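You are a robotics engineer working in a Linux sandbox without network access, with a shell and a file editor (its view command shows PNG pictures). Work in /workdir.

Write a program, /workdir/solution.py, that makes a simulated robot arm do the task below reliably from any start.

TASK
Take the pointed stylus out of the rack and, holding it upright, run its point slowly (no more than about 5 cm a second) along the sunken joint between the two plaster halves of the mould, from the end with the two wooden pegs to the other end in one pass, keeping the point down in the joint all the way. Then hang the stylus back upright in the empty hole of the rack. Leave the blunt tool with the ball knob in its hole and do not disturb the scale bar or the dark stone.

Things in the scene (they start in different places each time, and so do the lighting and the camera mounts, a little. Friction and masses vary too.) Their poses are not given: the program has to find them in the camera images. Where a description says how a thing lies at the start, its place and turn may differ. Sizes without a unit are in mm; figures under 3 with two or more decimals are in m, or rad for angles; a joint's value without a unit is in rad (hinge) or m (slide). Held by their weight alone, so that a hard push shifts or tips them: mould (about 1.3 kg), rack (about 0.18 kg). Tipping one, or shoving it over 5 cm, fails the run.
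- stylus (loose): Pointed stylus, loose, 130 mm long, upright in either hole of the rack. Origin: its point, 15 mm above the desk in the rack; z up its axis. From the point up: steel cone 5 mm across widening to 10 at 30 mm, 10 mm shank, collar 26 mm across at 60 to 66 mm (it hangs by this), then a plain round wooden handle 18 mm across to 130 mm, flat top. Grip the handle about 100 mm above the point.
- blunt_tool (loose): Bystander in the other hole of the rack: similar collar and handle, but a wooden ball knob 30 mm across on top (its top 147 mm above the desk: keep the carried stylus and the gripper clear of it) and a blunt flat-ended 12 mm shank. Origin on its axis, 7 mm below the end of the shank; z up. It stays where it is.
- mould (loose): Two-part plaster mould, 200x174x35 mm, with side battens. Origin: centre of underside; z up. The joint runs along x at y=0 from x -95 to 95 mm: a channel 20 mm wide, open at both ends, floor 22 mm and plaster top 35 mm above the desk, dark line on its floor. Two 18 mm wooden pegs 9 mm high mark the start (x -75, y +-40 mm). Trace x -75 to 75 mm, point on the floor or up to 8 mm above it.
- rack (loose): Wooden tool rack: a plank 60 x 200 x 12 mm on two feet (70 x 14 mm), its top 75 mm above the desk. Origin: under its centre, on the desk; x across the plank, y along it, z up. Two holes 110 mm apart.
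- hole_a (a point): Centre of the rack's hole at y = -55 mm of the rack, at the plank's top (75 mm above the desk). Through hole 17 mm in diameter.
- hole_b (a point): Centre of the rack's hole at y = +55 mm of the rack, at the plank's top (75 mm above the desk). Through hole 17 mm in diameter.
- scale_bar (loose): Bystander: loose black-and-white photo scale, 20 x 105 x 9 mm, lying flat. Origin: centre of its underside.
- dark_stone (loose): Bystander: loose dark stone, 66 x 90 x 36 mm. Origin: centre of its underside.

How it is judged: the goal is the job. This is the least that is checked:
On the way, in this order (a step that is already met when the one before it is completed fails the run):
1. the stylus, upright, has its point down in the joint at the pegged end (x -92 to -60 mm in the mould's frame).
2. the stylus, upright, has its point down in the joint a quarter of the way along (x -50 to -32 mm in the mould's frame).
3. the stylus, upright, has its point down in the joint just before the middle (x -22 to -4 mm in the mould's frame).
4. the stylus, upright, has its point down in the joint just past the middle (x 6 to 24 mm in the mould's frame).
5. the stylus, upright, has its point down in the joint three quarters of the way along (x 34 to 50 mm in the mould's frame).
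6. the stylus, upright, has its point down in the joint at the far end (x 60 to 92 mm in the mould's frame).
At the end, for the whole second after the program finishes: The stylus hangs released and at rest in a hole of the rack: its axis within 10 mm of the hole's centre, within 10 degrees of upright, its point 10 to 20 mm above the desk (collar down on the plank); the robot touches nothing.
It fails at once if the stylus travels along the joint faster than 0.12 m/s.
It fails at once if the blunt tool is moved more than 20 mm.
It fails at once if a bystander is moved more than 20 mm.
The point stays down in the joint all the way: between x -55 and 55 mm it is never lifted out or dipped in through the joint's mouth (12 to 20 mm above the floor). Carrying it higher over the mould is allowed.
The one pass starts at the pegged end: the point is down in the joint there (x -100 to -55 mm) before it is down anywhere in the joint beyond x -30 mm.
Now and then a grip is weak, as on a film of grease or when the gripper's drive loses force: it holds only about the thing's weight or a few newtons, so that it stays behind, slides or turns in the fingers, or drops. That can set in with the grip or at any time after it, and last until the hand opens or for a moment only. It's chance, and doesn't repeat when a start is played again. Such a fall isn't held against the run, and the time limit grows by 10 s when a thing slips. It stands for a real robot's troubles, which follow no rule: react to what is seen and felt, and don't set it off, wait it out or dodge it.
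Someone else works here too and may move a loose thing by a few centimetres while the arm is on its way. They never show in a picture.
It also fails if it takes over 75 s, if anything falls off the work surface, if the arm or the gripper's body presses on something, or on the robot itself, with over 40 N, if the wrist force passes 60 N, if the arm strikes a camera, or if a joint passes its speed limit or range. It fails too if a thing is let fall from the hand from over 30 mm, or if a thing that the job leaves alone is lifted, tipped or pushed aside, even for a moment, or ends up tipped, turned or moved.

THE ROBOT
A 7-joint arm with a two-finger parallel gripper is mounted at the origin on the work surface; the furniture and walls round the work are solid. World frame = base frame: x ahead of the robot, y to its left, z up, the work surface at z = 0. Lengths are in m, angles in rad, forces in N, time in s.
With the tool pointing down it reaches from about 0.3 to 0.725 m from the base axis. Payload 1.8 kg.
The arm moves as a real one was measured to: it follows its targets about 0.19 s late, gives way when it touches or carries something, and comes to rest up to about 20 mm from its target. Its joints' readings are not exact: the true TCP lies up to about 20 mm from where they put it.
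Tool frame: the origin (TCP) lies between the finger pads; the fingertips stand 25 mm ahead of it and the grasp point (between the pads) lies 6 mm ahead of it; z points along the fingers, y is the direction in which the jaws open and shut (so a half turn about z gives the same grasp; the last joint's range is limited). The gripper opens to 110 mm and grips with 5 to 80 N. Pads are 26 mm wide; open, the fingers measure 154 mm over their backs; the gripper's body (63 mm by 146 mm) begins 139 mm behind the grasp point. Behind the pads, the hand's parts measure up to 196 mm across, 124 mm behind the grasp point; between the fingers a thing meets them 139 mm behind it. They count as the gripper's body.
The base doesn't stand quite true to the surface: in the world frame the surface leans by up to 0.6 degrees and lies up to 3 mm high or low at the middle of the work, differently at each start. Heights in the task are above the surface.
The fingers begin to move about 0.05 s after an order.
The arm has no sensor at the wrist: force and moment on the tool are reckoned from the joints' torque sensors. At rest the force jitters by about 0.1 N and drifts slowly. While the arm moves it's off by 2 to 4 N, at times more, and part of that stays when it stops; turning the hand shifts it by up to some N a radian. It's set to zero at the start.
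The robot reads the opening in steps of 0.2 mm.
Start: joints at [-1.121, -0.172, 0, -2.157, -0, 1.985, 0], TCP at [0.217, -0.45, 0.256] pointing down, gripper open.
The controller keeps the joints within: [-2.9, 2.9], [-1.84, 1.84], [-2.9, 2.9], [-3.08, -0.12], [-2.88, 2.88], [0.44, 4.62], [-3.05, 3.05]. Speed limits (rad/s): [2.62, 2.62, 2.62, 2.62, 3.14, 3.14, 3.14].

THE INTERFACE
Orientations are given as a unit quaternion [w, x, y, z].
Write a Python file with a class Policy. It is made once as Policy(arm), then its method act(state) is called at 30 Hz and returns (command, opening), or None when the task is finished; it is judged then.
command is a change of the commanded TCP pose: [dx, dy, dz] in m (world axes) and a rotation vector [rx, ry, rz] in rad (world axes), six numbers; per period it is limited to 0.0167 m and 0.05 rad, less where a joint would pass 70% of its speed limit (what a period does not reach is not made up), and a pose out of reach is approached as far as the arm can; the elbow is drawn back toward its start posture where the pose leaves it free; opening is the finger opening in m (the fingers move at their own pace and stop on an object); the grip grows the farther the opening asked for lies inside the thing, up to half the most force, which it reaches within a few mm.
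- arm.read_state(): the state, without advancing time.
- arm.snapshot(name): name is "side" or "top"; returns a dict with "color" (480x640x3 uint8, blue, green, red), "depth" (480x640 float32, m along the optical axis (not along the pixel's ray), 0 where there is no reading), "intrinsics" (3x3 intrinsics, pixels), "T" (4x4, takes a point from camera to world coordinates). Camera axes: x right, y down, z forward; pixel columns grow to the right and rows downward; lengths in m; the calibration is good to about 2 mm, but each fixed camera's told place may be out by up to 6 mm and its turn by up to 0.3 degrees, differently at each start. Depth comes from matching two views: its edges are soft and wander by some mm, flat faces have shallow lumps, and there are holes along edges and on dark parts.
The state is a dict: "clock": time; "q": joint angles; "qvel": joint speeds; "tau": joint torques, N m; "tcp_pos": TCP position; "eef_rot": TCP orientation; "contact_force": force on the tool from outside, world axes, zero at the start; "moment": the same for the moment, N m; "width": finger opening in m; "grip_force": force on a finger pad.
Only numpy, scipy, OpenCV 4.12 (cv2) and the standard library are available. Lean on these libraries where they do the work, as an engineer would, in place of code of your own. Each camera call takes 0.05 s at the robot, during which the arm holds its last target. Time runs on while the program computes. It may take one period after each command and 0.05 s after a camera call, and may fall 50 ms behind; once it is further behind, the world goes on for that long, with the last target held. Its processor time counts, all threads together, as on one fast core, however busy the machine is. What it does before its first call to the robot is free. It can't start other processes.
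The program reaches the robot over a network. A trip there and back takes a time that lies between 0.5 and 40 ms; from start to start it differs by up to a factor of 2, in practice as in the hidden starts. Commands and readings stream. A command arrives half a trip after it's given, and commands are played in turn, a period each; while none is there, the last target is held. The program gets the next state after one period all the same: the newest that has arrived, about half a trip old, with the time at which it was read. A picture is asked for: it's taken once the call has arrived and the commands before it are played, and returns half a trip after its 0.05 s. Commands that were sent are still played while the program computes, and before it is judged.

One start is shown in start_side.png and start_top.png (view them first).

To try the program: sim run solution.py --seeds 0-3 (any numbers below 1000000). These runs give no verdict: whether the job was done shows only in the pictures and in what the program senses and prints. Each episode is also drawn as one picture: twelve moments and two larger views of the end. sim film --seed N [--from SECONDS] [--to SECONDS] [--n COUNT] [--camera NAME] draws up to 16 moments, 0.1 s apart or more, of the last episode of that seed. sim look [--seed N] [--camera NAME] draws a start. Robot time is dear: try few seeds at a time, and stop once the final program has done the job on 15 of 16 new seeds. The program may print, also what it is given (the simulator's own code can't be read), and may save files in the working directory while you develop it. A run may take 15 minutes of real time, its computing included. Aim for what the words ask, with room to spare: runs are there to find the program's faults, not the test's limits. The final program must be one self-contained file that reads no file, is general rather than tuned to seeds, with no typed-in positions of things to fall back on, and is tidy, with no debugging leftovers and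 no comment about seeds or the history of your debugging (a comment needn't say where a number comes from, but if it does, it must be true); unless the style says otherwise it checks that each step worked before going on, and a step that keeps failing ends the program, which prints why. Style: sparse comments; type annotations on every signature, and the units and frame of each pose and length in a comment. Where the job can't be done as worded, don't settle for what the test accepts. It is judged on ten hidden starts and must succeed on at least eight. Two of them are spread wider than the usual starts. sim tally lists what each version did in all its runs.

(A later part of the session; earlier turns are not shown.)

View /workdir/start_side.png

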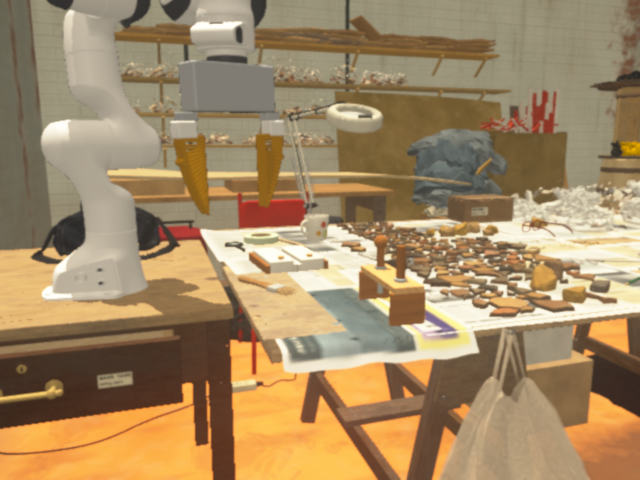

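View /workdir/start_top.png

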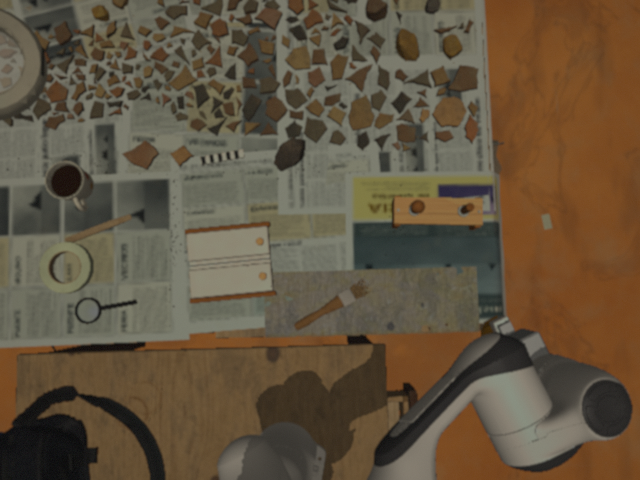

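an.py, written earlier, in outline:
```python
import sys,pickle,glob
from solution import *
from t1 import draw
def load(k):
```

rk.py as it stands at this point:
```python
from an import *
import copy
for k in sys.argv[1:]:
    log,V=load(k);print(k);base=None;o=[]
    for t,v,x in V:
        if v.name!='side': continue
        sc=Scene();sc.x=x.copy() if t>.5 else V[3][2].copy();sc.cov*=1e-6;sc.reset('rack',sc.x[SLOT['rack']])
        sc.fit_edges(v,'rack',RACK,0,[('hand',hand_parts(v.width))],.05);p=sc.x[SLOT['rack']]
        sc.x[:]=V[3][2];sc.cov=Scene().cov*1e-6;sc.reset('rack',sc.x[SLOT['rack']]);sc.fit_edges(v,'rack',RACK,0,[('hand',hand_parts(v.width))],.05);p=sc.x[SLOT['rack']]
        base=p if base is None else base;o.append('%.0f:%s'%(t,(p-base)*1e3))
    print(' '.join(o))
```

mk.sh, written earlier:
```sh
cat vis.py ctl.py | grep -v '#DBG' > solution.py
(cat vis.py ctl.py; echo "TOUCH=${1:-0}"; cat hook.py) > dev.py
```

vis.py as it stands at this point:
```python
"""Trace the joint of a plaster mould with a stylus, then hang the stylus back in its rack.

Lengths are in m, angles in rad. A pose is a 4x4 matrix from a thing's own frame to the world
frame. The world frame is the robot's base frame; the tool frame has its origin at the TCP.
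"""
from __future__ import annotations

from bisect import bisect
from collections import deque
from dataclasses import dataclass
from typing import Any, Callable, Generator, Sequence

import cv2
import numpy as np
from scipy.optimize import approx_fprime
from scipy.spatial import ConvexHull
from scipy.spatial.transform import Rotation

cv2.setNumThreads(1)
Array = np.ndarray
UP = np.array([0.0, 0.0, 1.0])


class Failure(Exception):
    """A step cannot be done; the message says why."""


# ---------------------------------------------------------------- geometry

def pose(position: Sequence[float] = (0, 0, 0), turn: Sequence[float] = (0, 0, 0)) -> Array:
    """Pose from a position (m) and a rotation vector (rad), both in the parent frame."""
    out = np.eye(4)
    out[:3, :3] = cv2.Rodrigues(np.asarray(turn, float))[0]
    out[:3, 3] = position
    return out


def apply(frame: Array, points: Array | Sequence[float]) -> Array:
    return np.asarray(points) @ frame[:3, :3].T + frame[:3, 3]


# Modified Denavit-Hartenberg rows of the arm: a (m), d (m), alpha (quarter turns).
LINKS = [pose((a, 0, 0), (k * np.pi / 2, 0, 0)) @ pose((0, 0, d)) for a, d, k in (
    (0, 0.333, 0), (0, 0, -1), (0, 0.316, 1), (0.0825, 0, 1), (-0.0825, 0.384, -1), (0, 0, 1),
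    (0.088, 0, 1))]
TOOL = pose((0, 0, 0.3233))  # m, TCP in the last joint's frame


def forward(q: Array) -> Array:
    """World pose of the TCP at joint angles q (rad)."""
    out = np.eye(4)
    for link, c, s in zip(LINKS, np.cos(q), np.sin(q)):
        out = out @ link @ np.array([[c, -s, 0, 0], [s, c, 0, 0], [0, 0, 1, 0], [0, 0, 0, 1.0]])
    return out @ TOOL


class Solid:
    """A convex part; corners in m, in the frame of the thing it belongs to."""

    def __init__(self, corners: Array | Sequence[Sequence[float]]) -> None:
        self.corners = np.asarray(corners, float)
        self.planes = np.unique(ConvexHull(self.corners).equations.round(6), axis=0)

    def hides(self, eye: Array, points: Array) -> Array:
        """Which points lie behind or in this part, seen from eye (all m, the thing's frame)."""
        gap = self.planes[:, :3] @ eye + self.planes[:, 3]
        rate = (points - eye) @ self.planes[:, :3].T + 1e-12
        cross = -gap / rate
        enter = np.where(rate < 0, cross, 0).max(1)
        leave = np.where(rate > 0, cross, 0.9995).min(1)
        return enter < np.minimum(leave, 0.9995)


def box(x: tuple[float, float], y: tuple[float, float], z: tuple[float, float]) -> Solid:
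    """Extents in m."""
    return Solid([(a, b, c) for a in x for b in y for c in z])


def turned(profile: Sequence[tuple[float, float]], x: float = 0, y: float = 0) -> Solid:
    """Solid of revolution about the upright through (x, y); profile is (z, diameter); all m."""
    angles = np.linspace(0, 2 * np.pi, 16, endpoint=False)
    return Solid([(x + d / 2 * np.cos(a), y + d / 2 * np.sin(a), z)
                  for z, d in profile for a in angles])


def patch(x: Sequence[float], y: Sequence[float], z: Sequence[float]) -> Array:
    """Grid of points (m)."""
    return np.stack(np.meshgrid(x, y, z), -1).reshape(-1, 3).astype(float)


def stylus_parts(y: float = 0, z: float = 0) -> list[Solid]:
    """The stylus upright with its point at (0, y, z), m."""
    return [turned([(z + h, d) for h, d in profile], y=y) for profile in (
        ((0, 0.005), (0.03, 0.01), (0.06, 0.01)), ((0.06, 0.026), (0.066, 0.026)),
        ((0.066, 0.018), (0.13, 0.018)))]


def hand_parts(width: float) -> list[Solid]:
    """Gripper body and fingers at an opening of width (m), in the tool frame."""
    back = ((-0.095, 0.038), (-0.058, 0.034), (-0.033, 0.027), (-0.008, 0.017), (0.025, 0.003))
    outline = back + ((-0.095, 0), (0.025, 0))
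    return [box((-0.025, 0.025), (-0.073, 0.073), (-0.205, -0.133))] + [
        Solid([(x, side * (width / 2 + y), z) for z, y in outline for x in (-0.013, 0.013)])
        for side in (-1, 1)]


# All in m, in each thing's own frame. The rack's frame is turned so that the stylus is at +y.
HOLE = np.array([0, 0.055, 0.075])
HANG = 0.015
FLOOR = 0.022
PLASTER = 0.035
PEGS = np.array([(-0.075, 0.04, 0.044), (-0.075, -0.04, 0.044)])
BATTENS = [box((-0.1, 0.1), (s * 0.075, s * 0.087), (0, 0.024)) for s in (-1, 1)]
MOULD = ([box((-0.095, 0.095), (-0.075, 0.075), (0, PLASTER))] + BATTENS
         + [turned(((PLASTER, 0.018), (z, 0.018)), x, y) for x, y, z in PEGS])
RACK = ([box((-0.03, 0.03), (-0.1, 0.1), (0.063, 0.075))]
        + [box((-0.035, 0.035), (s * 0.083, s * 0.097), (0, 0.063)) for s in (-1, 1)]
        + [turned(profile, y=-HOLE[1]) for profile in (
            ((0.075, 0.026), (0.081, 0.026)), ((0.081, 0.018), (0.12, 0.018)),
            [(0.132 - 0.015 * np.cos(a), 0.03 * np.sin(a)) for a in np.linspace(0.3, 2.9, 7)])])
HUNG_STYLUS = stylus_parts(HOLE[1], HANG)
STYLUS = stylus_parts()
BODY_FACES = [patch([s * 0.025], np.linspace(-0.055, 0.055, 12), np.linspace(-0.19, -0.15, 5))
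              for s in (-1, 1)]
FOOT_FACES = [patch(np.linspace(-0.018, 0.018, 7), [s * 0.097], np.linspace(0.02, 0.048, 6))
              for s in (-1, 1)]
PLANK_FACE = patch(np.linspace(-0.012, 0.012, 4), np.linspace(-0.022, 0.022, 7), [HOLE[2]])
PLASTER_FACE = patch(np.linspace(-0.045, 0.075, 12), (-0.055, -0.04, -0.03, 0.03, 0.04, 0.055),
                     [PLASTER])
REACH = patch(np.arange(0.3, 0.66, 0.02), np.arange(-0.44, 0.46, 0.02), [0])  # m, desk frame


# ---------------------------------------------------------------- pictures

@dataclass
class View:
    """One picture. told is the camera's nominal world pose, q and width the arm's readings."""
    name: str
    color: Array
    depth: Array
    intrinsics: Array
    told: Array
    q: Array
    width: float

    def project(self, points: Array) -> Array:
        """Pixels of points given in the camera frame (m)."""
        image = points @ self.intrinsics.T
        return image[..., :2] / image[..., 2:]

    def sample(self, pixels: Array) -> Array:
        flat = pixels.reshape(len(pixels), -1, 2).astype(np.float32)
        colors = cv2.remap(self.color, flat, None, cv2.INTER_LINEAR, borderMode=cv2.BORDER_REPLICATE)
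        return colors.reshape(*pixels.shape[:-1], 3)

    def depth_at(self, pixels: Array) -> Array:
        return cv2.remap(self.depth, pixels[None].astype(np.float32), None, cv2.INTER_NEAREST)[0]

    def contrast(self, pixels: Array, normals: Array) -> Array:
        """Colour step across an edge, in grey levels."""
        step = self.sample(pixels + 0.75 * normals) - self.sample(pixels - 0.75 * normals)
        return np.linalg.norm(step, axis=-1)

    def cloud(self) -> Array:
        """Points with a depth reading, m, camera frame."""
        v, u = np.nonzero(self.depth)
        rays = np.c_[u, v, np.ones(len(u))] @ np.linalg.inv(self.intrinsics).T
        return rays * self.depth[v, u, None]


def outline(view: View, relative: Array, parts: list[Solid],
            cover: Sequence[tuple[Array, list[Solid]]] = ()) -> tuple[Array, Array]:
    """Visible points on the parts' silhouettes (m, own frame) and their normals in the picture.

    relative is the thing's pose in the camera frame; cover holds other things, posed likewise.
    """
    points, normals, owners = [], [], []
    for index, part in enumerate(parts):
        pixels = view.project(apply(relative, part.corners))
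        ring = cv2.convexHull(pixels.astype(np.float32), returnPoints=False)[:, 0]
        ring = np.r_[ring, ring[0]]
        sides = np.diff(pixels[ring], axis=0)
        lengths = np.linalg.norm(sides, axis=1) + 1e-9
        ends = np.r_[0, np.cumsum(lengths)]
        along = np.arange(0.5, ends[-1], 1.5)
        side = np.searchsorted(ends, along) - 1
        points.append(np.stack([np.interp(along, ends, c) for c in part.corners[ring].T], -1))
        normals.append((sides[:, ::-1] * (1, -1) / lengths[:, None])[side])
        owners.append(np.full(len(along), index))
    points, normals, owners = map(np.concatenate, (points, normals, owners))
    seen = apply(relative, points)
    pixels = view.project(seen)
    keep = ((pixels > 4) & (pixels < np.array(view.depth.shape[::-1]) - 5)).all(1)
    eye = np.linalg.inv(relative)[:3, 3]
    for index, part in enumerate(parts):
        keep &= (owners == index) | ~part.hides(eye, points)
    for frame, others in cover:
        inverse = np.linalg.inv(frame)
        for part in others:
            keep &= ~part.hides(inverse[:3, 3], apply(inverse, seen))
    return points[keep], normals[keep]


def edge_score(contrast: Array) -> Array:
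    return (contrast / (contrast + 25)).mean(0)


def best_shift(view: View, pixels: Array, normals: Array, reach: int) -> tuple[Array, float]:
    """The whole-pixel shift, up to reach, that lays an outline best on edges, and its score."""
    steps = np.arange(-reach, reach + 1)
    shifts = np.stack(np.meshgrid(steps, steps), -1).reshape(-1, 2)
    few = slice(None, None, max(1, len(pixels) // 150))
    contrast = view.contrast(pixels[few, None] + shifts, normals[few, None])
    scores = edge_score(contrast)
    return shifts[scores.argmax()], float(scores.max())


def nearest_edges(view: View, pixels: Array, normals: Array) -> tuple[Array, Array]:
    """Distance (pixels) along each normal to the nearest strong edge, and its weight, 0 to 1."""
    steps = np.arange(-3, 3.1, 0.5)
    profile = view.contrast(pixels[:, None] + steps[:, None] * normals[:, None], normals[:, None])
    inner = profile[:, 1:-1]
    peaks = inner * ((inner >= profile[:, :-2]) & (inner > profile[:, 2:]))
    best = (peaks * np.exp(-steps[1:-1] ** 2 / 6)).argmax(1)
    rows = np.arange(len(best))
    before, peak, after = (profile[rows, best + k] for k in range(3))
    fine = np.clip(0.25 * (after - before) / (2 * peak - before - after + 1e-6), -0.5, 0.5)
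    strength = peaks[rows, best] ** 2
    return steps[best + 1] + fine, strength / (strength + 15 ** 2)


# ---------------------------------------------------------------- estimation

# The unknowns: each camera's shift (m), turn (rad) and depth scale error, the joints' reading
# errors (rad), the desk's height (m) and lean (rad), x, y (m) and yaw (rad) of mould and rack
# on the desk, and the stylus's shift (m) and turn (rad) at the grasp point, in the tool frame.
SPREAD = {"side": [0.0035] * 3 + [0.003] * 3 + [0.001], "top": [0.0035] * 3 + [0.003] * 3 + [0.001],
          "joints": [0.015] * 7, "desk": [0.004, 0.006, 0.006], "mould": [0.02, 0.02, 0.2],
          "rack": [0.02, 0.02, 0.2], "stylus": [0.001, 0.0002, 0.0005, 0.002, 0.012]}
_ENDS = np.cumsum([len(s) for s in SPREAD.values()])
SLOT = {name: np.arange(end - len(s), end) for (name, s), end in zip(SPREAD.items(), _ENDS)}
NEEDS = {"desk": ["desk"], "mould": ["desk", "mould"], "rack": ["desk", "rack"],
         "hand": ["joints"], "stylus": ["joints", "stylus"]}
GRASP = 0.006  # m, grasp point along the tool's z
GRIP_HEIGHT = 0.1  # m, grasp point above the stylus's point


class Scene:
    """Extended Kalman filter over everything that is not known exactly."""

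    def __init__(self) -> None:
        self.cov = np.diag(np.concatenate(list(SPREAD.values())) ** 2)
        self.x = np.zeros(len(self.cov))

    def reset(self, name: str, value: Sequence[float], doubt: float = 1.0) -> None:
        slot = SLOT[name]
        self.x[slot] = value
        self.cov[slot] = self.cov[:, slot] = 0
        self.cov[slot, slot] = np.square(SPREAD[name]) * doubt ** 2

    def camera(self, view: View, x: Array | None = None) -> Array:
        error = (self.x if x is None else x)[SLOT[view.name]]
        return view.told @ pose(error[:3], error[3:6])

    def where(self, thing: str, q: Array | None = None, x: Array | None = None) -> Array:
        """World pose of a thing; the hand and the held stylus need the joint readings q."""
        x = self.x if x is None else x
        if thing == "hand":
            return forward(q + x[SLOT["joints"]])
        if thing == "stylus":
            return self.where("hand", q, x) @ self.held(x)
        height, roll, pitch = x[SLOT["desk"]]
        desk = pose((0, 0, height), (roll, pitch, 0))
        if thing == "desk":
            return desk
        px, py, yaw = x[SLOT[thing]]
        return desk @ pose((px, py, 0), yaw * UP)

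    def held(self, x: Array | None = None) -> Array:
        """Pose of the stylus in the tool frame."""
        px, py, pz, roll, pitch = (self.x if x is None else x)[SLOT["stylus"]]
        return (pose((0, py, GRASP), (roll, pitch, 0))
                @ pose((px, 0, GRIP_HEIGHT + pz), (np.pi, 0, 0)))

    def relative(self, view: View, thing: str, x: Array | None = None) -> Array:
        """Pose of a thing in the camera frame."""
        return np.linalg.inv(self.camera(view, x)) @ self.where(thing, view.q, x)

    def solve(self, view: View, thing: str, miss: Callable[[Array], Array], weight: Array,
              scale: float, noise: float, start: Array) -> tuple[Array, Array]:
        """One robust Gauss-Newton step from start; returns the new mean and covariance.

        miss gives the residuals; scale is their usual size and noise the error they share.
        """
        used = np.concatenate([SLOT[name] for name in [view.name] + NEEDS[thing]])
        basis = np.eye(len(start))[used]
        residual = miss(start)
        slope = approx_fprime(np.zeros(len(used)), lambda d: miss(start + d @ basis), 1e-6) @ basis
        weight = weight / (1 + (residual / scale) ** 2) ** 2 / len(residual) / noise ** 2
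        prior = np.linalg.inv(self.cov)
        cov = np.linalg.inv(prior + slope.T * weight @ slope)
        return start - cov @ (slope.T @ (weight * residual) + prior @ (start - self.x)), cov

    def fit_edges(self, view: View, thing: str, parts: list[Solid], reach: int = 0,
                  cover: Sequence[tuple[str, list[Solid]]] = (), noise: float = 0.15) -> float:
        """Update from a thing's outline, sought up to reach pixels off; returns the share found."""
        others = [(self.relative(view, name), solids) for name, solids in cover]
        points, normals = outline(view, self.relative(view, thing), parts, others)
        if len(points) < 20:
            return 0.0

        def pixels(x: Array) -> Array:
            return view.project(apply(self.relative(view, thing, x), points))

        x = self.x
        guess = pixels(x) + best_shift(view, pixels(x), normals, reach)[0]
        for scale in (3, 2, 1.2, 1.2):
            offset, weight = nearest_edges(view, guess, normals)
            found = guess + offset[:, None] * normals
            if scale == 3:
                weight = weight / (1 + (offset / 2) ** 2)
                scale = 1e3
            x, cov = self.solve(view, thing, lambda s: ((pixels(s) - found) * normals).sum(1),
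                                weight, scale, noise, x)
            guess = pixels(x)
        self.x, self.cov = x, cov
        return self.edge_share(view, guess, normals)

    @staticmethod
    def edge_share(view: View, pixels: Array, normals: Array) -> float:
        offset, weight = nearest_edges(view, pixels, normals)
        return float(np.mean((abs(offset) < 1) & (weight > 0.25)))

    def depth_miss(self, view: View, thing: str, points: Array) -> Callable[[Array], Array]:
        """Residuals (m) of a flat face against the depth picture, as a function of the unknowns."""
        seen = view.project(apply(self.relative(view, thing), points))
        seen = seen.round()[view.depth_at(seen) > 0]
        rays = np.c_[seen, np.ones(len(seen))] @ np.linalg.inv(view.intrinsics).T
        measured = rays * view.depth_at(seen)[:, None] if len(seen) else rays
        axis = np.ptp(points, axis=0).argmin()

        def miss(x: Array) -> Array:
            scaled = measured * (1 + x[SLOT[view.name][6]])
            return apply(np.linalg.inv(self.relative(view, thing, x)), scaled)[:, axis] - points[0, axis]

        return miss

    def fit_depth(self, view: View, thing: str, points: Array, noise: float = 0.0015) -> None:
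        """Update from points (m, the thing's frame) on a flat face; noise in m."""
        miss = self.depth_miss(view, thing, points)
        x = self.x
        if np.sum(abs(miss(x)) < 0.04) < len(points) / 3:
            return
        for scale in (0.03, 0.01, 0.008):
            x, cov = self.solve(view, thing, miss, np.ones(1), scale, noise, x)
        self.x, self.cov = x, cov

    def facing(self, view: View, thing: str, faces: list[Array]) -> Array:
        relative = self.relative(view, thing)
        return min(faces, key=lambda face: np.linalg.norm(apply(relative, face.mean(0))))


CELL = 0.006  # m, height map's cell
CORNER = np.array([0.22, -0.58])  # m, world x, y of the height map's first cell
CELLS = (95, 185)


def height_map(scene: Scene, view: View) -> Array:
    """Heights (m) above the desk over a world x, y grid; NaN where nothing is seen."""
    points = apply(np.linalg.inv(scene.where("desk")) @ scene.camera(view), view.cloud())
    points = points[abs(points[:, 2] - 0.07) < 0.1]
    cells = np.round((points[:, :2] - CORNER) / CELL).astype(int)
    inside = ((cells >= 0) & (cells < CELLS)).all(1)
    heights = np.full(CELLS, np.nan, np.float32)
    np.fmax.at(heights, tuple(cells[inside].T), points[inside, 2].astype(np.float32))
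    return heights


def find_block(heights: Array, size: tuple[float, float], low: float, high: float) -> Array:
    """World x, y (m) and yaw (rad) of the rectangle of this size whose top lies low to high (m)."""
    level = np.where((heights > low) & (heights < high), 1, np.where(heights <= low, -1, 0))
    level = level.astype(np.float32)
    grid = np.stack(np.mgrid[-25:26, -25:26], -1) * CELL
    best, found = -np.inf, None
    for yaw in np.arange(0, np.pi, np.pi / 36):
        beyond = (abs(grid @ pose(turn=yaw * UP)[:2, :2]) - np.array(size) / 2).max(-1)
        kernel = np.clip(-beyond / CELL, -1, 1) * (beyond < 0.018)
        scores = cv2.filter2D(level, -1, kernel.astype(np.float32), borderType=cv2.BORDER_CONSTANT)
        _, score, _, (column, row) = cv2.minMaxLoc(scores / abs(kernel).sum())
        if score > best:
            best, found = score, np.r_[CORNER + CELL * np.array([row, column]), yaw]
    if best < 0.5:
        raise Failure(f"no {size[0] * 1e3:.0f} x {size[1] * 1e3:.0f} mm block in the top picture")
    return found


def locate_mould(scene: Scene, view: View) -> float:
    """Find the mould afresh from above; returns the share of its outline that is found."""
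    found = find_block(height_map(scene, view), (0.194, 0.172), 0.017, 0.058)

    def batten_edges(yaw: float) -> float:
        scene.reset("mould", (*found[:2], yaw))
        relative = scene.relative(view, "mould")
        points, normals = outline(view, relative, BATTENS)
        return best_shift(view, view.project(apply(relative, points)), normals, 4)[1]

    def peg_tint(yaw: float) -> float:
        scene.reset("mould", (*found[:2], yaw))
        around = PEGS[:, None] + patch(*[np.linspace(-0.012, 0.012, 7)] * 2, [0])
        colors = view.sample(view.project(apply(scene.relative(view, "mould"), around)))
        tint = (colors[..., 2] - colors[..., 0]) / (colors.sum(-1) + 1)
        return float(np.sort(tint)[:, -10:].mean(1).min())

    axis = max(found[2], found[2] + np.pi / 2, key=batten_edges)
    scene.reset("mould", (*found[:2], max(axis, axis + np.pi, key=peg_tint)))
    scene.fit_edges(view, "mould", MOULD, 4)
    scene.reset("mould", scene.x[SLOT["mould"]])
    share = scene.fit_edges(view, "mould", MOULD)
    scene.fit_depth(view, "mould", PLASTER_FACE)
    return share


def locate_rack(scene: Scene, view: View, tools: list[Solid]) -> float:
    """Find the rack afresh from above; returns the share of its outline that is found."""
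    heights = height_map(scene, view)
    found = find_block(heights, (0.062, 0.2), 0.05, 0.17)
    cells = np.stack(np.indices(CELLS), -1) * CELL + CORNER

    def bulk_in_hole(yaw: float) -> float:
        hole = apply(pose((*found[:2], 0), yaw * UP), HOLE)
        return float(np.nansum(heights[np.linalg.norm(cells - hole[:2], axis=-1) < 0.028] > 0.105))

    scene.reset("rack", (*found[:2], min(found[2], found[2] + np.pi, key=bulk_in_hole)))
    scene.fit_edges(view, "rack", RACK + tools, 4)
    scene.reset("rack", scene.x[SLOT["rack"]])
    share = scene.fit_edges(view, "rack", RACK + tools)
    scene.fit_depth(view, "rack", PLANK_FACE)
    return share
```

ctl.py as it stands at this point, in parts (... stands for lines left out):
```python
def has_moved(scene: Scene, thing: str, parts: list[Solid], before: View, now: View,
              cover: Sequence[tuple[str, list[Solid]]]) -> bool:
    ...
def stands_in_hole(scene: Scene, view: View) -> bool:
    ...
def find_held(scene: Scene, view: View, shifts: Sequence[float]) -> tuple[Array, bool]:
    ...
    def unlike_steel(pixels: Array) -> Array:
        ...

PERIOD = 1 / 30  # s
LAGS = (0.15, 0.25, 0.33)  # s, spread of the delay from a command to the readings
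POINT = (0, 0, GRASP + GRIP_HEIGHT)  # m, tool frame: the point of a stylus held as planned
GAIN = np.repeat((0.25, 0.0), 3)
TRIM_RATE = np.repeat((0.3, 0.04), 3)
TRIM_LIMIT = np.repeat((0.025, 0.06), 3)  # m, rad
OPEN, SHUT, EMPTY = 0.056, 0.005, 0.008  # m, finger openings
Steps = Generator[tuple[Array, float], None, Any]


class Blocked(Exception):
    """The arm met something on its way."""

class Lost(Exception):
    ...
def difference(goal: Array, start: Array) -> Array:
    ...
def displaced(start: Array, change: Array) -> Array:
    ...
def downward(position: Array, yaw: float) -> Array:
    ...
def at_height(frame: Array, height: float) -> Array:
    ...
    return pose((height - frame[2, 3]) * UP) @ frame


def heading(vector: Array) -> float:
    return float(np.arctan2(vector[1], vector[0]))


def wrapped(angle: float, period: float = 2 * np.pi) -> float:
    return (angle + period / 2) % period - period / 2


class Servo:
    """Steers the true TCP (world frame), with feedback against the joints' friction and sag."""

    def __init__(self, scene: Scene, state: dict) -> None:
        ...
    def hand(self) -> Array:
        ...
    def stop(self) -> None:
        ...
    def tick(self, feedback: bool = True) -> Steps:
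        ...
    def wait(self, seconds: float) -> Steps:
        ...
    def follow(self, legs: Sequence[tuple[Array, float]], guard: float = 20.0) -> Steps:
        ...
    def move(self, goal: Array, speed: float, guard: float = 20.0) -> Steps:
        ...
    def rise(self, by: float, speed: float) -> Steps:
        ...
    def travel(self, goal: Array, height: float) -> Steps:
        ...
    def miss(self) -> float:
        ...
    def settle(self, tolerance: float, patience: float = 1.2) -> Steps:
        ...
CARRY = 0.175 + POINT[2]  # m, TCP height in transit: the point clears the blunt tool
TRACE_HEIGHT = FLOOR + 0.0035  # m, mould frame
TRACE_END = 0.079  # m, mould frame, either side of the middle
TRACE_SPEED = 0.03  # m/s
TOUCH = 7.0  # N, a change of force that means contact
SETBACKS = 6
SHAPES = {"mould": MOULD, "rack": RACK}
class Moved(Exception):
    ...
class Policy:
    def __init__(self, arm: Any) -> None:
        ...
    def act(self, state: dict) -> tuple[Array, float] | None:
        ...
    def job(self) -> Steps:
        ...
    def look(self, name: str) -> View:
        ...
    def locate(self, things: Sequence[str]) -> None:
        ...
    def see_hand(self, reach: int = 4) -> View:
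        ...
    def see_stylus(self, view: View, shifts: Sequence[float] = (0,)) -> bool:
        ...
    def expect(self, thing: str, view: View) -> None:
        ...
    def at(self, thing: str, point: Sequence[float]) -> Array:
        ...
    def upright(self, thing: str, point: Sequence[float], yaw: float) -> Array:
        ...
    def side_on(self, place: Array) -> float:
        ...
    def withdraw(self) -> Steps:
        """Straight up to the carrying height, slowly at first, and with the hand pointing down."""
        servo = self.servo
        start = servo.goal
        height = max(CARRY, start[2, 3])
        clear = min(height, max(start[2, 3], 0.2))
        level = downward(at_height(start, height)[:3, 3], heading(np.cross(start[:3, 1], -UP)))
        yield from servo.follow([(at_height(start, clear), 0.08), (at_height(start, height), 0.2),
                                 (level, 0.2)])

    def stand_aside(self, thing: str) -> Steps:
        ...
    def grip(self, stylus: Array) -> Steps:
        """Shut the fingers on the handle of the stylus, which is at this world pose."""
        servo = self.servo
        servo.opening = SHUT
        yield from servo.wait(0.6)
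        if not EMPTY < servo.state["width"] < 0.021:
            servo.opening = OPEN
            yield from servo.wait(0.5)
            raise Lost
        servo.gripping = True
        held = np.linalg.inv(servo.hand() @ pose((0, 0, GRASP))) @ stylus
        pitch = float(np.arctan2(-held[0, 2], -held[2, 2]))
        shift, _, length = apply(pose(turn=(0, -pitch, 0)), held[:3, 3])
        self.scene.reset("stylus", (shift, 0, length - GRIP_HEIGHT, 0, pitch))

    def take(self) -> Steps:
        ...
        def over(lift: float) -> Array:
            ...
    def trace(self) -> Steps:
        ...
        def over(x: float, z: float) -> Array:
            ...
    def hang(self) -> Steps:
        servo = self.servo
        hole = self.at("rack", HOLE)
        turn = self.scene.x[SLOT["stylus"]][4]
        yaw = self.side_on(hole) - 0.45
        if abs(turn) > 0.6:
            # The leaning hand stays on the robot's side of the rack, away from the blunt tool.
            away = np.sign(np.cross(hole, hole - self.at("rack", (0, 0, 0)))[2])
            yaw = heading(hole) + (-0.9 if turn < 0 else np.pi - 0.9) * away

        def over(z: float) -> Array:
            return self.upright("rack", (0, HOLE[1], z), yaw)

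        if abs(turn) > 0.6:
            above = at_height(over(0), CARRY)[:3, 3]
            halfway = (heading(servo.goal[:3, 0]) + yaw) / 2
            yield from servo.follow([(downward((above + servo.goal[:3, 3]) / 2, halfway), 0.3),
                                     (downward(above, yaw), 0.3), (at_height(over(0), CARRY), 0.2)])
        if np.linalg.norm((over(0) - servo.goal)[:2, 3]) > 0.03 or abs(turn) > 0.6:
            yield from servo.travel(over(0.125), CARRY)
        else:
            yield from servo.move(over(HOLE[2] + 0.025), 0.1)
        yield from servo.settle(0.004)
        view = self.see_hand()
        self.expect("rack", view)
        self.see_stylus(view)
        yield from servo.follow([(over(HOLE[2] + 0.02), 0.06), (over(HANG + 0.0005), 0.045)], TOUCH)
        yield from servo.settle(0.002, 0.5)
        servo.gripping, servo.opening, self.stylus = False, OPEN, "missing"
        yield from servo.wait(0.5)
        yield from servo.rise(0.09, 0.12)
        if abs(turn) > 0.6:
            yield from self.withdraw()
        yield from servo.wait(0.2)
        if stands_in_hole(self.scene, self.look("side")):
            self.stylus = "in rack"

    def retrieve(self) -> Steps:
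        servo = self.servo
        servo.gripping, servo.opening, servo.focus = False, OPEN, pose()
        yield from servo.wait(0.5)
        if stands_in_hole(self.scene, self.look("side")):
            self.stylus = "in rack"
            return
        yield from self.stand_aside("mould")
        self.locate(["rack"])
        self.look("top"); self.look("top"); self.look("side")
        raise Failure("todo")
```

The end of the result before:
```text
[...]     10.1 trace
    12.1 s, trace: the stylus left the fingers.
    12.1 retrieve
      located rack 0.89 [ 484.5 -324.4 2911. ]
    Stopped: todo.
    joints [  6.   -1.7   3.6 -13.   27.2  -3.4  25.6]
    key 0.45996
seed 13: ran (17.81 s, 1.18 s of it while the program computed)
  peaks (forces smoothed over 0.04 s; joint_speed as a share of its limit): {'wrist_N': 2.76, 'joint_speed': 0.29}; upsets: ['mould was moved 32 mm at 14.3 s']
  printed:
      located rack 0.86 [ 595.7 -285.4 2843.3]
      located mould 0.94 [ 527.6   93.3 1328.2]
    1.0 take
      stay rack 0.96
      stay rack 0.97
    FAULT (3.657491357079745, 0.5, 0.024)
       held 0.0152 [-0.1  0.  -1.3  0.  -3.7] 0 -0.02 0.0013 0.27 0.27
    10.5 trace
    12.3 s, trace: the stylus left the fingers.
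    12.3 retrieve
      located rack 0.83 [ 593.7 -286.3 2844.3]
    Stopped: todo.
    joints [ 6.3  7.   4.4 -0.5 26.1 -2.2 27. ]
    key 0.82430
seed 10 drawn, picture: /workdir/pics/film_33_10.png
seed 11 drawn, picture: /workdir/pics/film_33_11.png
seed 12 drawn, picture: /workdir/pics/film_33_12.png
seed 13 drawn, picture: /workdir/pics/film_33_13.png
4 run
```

```bash
cd /workdir; cat > dr.py <<'E'
from an import *
R=[]
for k in sys.argv[1:]:
    log,V=load(k);T=[v for t,v,x in V if v.name=='top'];S=[v for t,v,x in V if v.name=='side']
    c=lambda a:cv2.resize(a[130:350,120:520],None,fx=1.6,fy=1.6)
    d=np.mean([v.depth for v in T[-3:]],0)
    R.append(np.hstack([c(T[-1].color*1.5),c(cv2.applyColorMap(np.clip((T[0].depth-d)*8e3+60,0,255).astype('u1'),cv2.COLORMAP_TURBO)),cv2.resize(S[-1].color[200:332,230:470],(640,352))]))
cv2.imwrite('a.png',np.vstack(R))
E
python3 dr.py 0.72819 0.46219 0.45996 0.82430; python3 rk.py 0.72819 0.46219 0.45996 0.82430
```

View /workdir/a.png

```text
0.72819
0:[0. 0. 0.] 1:[-0.  -0.   0.1] 4:[-0.   0.  -1.5] 6:[-0.1 -0.2 -1.3] 11:[0.  0.4 0. ] 14:[0.1 0.4 1. ] 15:[0.1 0.3 0.9] 18:[0.1 0.4 1.2] 18:[0.1 0.4 1. ]
0.46219
0:[0. 0. 0.] 1:[ 0.   0.  -0.2] 4:[-0.  -0.  -0.1] 6:[ 0.1  0.1 -0.1] 11:[-0.2  0.   0.8] 14:[-0.1  0.1  0.1] 16:[-0.1  0.2  0.1] 17:[-0.1  0.1  0. ]
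0.45996
0:[0. 0. 0.] 1:[ 0.  -0.  -0.2] 4:[-0.   0.2 -0.3] 5:[ 0.8  1.3 -2.6] 10:[-0.3  0.7 -1.6] 13:[-0.7  0.5  3.1] 16:[-0.7  0.5  3. ] 16:[-0.7  0.5  3.2]
0.82430
0:[0. 0. 0.] 1:[-0.1  0.   0.1] 4:[-0.4 -0.7 -1.6] 6:[-0.2 -0.3 -2.1] 11:[-0.3 -0.5 -1. ] 13:[ 0.2 -0.1 -1.8] 16:[ 0.1 -0.2 -2.1] 16:[ 0.1 -0.2 -2. ]
[ WARN:0@0.834] global loadsave.cpp:1063 imwrite_ Unsupported depth image for selected encoder is fallbacked to CV_8U.
```

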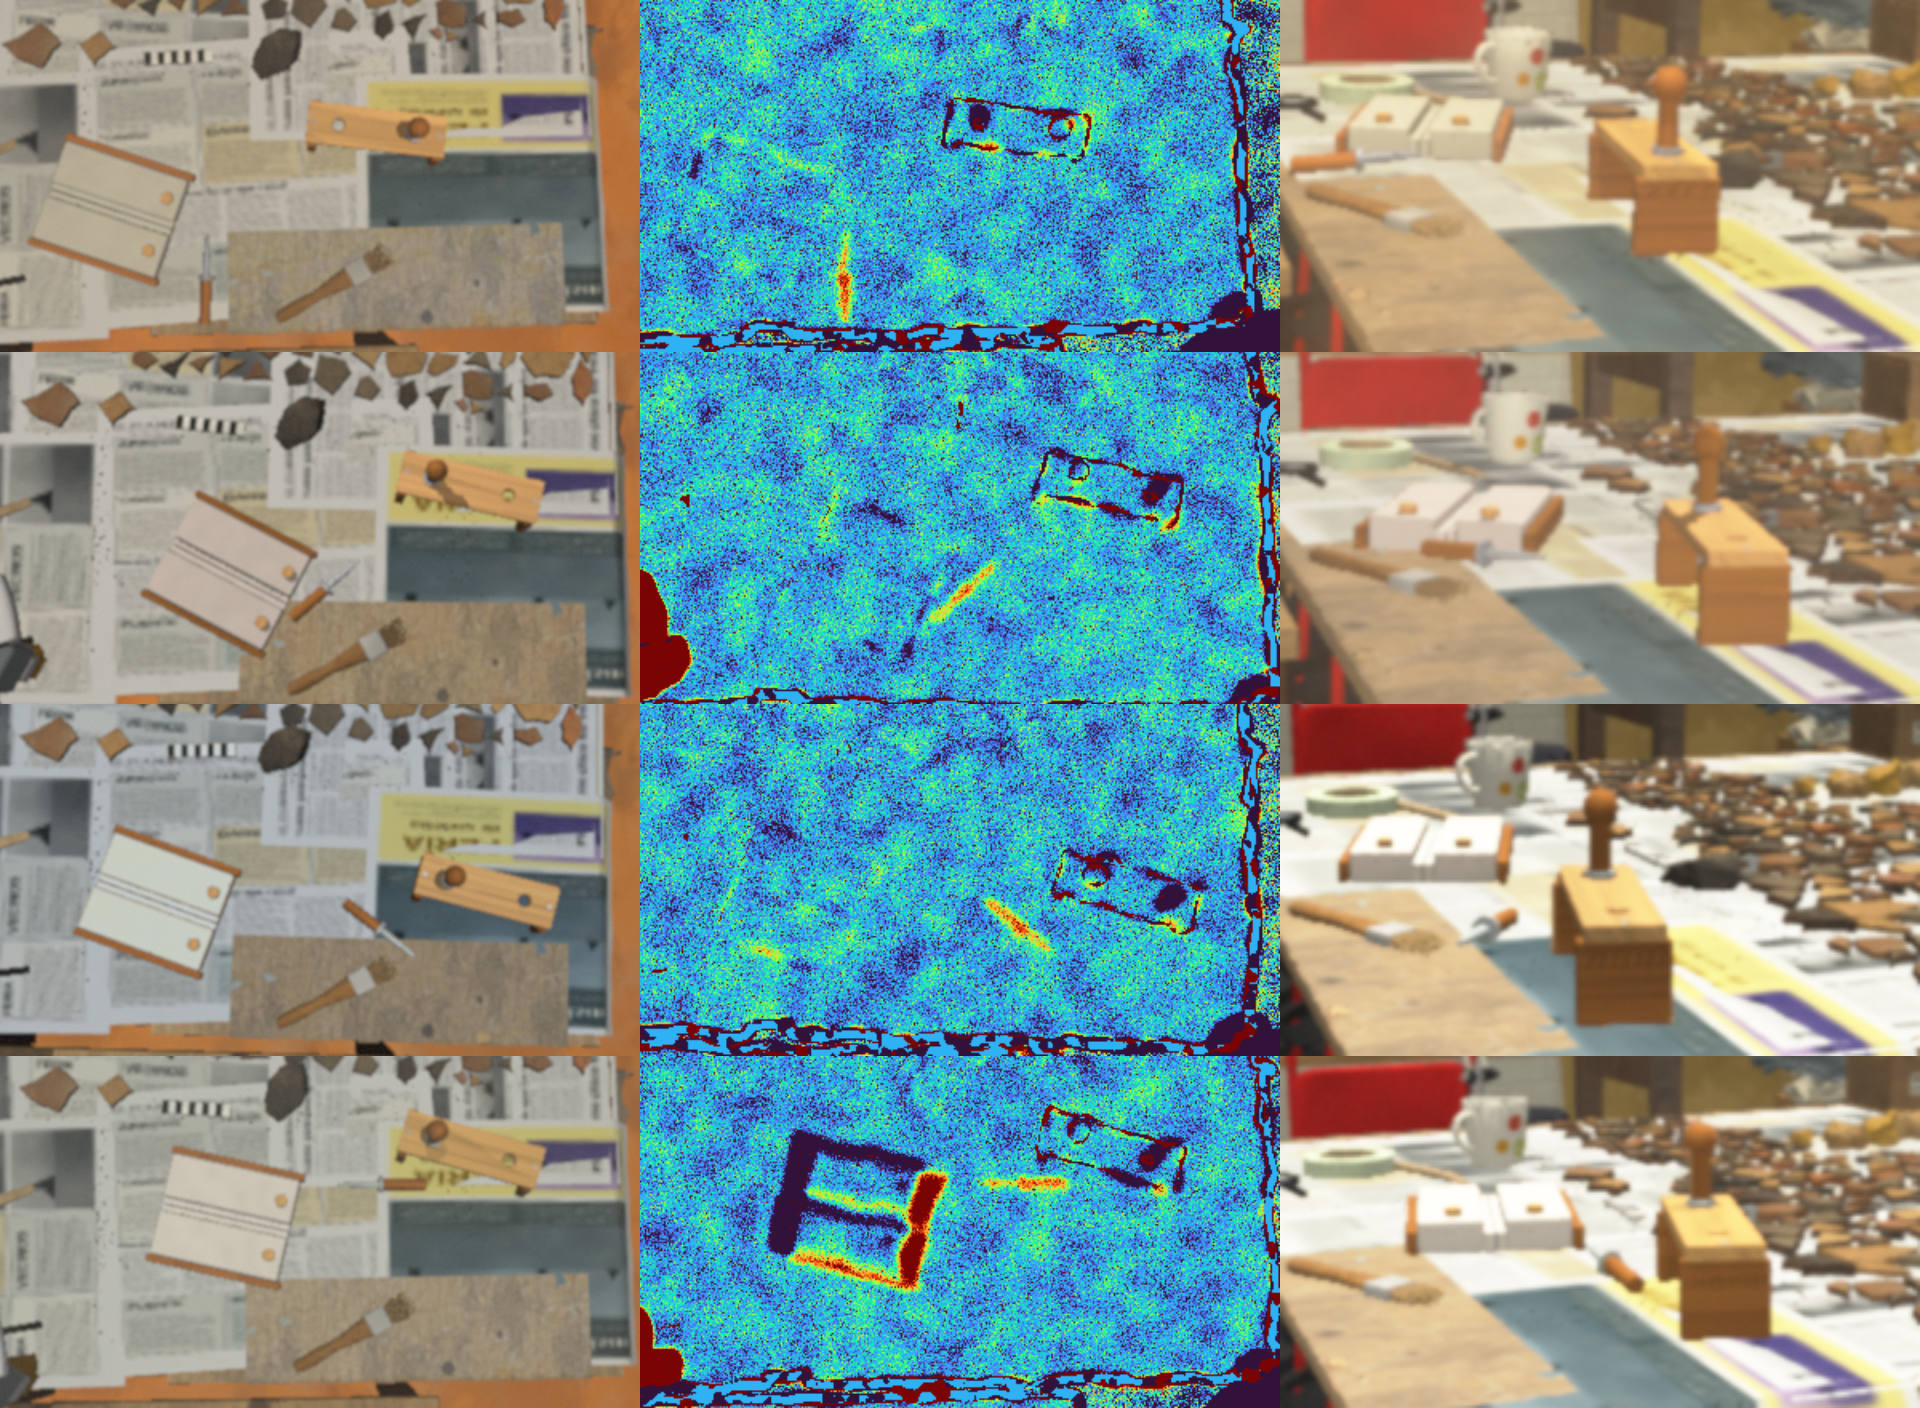

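```bash
cd /workdir; python3 - <<'E'
s=open('vis.py').read()
s=s.replace('''# on the desk, and the stylus's shift (m) and turn (rad) at the grasp point, in the tool frame.''','''# on the desk, the held stylus's shift (m) and turn (rad) at the grasp point in the tool frame,
# and a fallen stylus's grip point (m), heading and slope (rad) in the desk frame.''')
s=s.replace('0.002, 0.012]}','0.002, 0.012],\n          "fallen": [0.005, 0.005, 0.003, 0.1, 0.06]}')
s=s.replace('''"stylus": ["joints", "stylus"]}''','''"stylus": ["joints", "stylus"], "fallen": ["desk", "fallen"]}''')
s=s.replace('''        px, py, yaw = x[SLOT[thing]]
''','''        if thing == "fallen":
            *middle, yaw, slope = x[SLOT[thing]]
            return (desk @ pose(middle, yaw * UP) @ pose(turn=(0, np.pi / 2 - slope, 0))
                    @ pose(-GRIP_HEIGHT * UP))
        px, py, yaw = x[SLOT[thing]]
''')
s=s.replace('''def find_block(''','''def height_under(heights: Array, points: Array) -> Array:
    """The height map's values (m) under points (m, desk frame); 0 where it has none."""
    return map_coordinates(np.nan_to_num(heights), ((points[:, :2] - CORNER) / CELL).T, order=1)


def find_block(''')
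s=s.replace("from scipy.optimize","from scipy.ndimage import map_coordinates\nfrom scipy.optimize")
s=s.replace("from typing","from itertools import product\nfrom typing")
open('vis.py','w').write(s)
s=open('ctl.py').read()
s=s.replace('#FALLEN','''def locate_fallen(scene: Scene, first: View, top: View, side: View) -> None:
    """Find the stylus lying somewhere, by its handle: a patch redder than in the first picture."""
    def redness(view: View) -> Array:
        color = cv2.GaussianBlur(view.color, (3, 3), 0)
        return color[..., 2] / (color.sum(-1) + 10)

    camera = np.linalg.inv(scene.where("desk")) @ scene.camera(top)
    heights = height_map(scene, top)
    mask = (redness(top) - redness(first) > 0.045).astype(np.uint8)
    for thing, parts in (("mould", MOULD[1:]), ("rack", RACK)):
        for part in parts:
            corners = top.project(apply(scene.relative(top, thing), part.corners))
            cv2.fillConvexPoly(mask, cv2.convexHull(corners.round().astype(np.int32)), 0)
    mask = cv2.morphologyEx(mask, cv2.MORPH_OPEN, np.ones((3, 3), np.uint8))
    options = []
    for contour in cv2.findContours(mask, cv2.RETR_EXTERNAL, cv2.CHAIN_APPROX_NONE)[0]:
        pixels = cv2.boxPoints(cv2.minAreaRect(contour))
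        depth = np.median(top.depth_at(contour[:, 0]))
        corners = apply(camera, np.c_[pixels, np.ones(4)] @ np.linalg.inv(top.intrinsics).T * depth)
        middle = corners.mean(0)
        short, long = sorted(np.diff(corners[:3], axis=0), key=np.linalg.norm)
        if not (0.035 < np.linalg.norm(long) < 0.085 and 0.008 < np.linalg.norm(short) < 0.03
                and -0.01 < middle[2] < 0.06):
            continue
        for axis in np.outer((1, -1), long / np.linalg.norm(long)):
            under = height_under(heights, middle + np.outer(np.linspace(-0.085, 0.025, 12), axis))
            shank, handle = (max(least, np.median(part) + 0.002)
                             for least, part in ((0.015, under[:4]), (0.0105, under[-5:])))
            trial = deepcopy(scene)
            trial.reset("fallen", (*middle[:2], handle, heading(axis), (handle - shank) / 0.075))
            share = trial.fit_edges(top, "fallen", STYLUS, 4)
            steel = top.project(apply(trial.relative(top, "fallen"),
                                      patch([0], [0], np.linspace(0.01, 0.065, 20))))
            change = np.linalg.norm(top.sample(steel) - first.sample(steel), axis=-1)
            print('  fallen?', middle * 1e3, round(share, 2), edge_score(change).round(2))#DBG
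            options.append((share + edge_score(change), trial))
    score, best = max(options, key=lambda option: option[0], default=(0, scene))
    if score < 0.75:
        raise Failure("the stylus is neither in the rack nor to be seen on the desk")
    scene.x, scene.cov = best.x, best.cov
    scene.fit_edges(side, "fallen", STYLUS, 1, [("rack", RACK), ("mould", MOULD)], 0.3)


def plan_pickup(scene: Scene, heights: Array, width: float) -> Array:
    """World pose of the TCP, open by width (m), that grips the fallen stylus clear of other things.

    The hand leans over the handle's end, so that it need not lie flat to stand the stylus up.
    """
    stylus, desk = scene.where("fallen"), np.linalg.inv(scene.where("desk"))
    parts = hand_parts(width)
    corners = np.vstack([part.corners for part in parts])
    skin = np.vstack([np.linspace(a, b, 5) for part in parts for a, b in combinations(part.corners, 2)])
    options = []
    for lean, roll, along in product((0.5, 0.3), (0, -0.3, 0.3), (0.1, 0.088, 0.115)):
        handle = apply(stylus, along * UP)
        hand = downward(handle, heading(stylus[:3, 2])) @ pose(turn=(roll, 0, 0))
        hand = hand @ pose(turn=(0, -lean, 0))
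        lowest = max(0.0025, apply(desk, handle)[2] - 0.011)
        hand = hand @ pose(UP * (apply(desk @ hand, corners)[:, 2].min() - lowest) / -hand[2, 2])
        points = apply(desk @ hand, skin)
        clash = max(0.01, (height_under(heights, points) - points[:, 2]).max())
        wrist = np.linalg.norm(apply(hand, -TOOL[:3, 3])[:2])
        cost = (clash + 0.01 * (0.5 - lean) + 0.01 * abs(roll) + 0.1 * abs(along - GRIP_HEIGHT)
                + 0.2 * max(0, 0.3 - wrist, wrist - 0.7))
        options.append((cost, clash, hand))
    _, clash, hand = min(options, key=lambda option: option[0])
    print('  pickup', _, clash, hand[:3, 2] * 100)#DBG
    if clash > 0.022:
        raise Failure("the fallen stylus lies too close to something to be gripped")
    if abs(wrapped(heading(stylus[:3, 2]) - heading(hand[:3, 3]))) > np.pi / 2:
        hand = hand @ pose(turn=np.pi * UP)
    return hand''')
a=s.index('        yield from self.stand_aside("mould")')
s=s[:a]+'''        yield from self.stand_aside("mould")
        self.locate(["rack", "mould"])
        top = self.look("top")
        heights = height_map(self.scene, top)
        if height_under(heights, self.at("rack", HOLE + patch(*[(-0.006, 0, 0.006)] * 2, [0]))).max() > 0.115:
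            self.stylus = "in rack"
            return
        locate_fallen(self.scene, self.first_top, top, self.look("side"))
        servo.opening = NARROW
        goal = plan_pickup(self.scene, heights, NARROW)
        above = at_height(goal, 0.21)
        yield from servo.follow(swing(servo.goal, above[:3, 3], yaw_of(goal)) + [(above, 0.2)])
        yield from servo.move(pose(0.025 * UP) @ goal, 0.15, 12)
        yield from servo.settle(0.003)
        self.see_hand()
        yield from servo.move(goal, 0.03, 12)
        yield from servo.settle(0.0015, 0.8)
        yield from self.grip(self.scene.where("fallen"))
        self.stylus = "held badly"
        yield from servo.follow([(pose(0.03 * UP) @ goal, 0.06), (at_height(goal, CARRY), 0.2)])
        place = servo.goal[:3, 3]
        yaw = yaw_of(goal) + wrapped(self.side_on(place) - yaw_of(goal), np.pi)
        if abs(wrapped(yaw - heading(place))) > 2.5:
            yaw += np.pi
        yield from servo.follow(swing(servo.goal, place, yaw))
        yield from servo.settle(0.005)
        self.see_stylus(self.see_hand(), np.arange(-0.006, 0.007, 0.003))
'''
s=s.replace('''def wrapped(angle: float, period: float = 2 * np.pi) -> float:
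    return (angle + period / 2) % period - period / 2
''','''def yaw_of(hand: Array) -> float:
    """Heading (rad) of a world tool pose's x, taken from the jaws so that a lean does not matter."""
    return heading(np.cross(hand[:3, 1], -UP))


def wrapped(angle: float, period: float = 2 * np.pi) -> float:
    return (angle + period / 2) % period - period / 2


def swing(start: Array, position: Array, yaw: float) -> list[tuple[Array, float]]:
    """Legs to a downward pose (m, rad, world) that turn the way the last joint has room for."""
    middle = (start[:3, 3] + position) / 2
    turns = wrapped(yaw_of(start) - heading(start[:3, 3])) + wrapped(yaw - heading(position))
    radii = np.linalg.norm(start[:2, 3]) + np.linalg.norm(position[:2])
    middle[:2] *= radii / 2 / np.linalg.norm(middle[:2])
    middle[2] = max(start[2, 3], position[2])
    return [(downward(middle, heading(middle) + turns / 2), 0.3), (downward(position, yaw), 0.3)]
''')
s=s.replace("heading(np.cross(start[:3, 1], -UP)))","yaw_of(start))")
s=s.replace('''            above = at_height(over(0), CARRY)[:3, 3]
            halfway = (heading(servo.goal[:3, 0]) + yaw) / 2
            yield from servo.follow([(downward((above + servo.goal[:3, 3]) / 2, halfway), 0.3),
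                                     (downward(above, yaw), 0.3), (at_height(over(0), CARRY), 0.2)])
''','''            above = at_height(over(0), CARRY)
            yield from servo.follow(swing(servo.goal, above[:3, 3], yaw) + [(above, 0.2)])
''')
s=s.replace("OPEN, SHUT, EMPTY = 0.056, 0.005","OPEN, NARROW, SHUT, EMPTY = 0.056, 0.034, 0.005")
s=s.replace('''        pitch = float(np.arctan2(-held[0, 2], -held[2, 2]))''','''        pitch = float(np.arctan2(-held[0, 2], -held[2, 2]))''')
open('ctl.py','w').write(s)
s=open('vis.py').read()
s=s.replace("from itertools import product","from itertools import combinations, product").replace("from dataclasses","from copy import deepcopy\nfrom dataclasses")
open('vis.py','w').write(s)
E
sh mk.sh 'lambda r:(r.uniform(3.6,6),.5,.024)'; cat > t5.py <<'E'
from an import *
import dev
I=[]
for k in sys.argv[1:]:
    log,V=load(k);T=[v for t,v,x in V if v.name=='top'];S=[v for t,v,x in V if v.name=='side']
    sc=Scene();x=log[-1][3];sc.x[:len(x)]=x;sc.cov*=.01;locate_mould(sc,T[-1]);sc.fit_edges(S[-1],'mould',MOULD,2)
    dev.locate_fallen(sc,T[0],T[-1],S[-1]);print(sc.x[SLOT['fallen']]*1e3)
    try: g=dev.plan_pickup(sc,height_map(sc,T[-1]),.034);print(g[:3,3]*1e3,apply(np.linalg.inv(g),sc.where('fallen')[:3,3]+.1*sc.where('fallen')[:3,2])*1e3)
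    except Exception as e: print(repr(e))
    I.append(np.vstack([draw(sc,v,[('fallen',STYLUS)],(460,400),5) for v in(T[-1],S[-1])]))
cv2.imwrite('a.png',np.hstack(I))
E
python3 t5.py 0.72819 0.46219 0.45996 0.82430
```

View /workdir/a.png

```text
  fallen? [313.6  74.4  12.7] 0.88 0.43
  fallen? [313.6  74.4  12.7] 0.42 0.14
[ 312.7   73.8   19.5 3113.6   75.4]
  pickup 0.019318272720339053 0.01 [ 28.8 -29.  -91.3]
[317.9  80.2  41.9] [-11.2   0.3  19.1]
  fallen? [411.6 -56.6  12. ] 0.63 0.06
  fallen? [411.6 -56.6  12. ] 0.83 0.46
[ 409.9  -56.2   13.8 2278.3  -18.3]
  pickup 0.011608261501962432 0.011608261501962432 [ 31.2 -36.4 -87.8]
[403.8 -49.   28.7] [ 0.   0.  19.6]
  fallen? [ 446.9 -151.4   11.6] 0.53 0.16
  fallen? [ 446.9 -151.4   11.6] 0.96 0.72
[ 450.  -145.3   19.6  947.2    3.2]
  pickup 0.01 0.01 [-28.  -38.9 -87.8]
[ 455.4 -137.6   38.5] [-0.   0.  19.7]
  fallen? [ 553.7 -195.1   16.2] 0.89 0.53
  fallen? [ 553.7 -195.1   16.2] 0.62 0.1
[  552.1  -197.5    21.1 -1604.7    29.5]
  pickup 0.013000000000000001 0.01 [ 27.5  47.  -83.8]
[ 545.  -209.9   43. ] [ 0.   0.  26.1]
```

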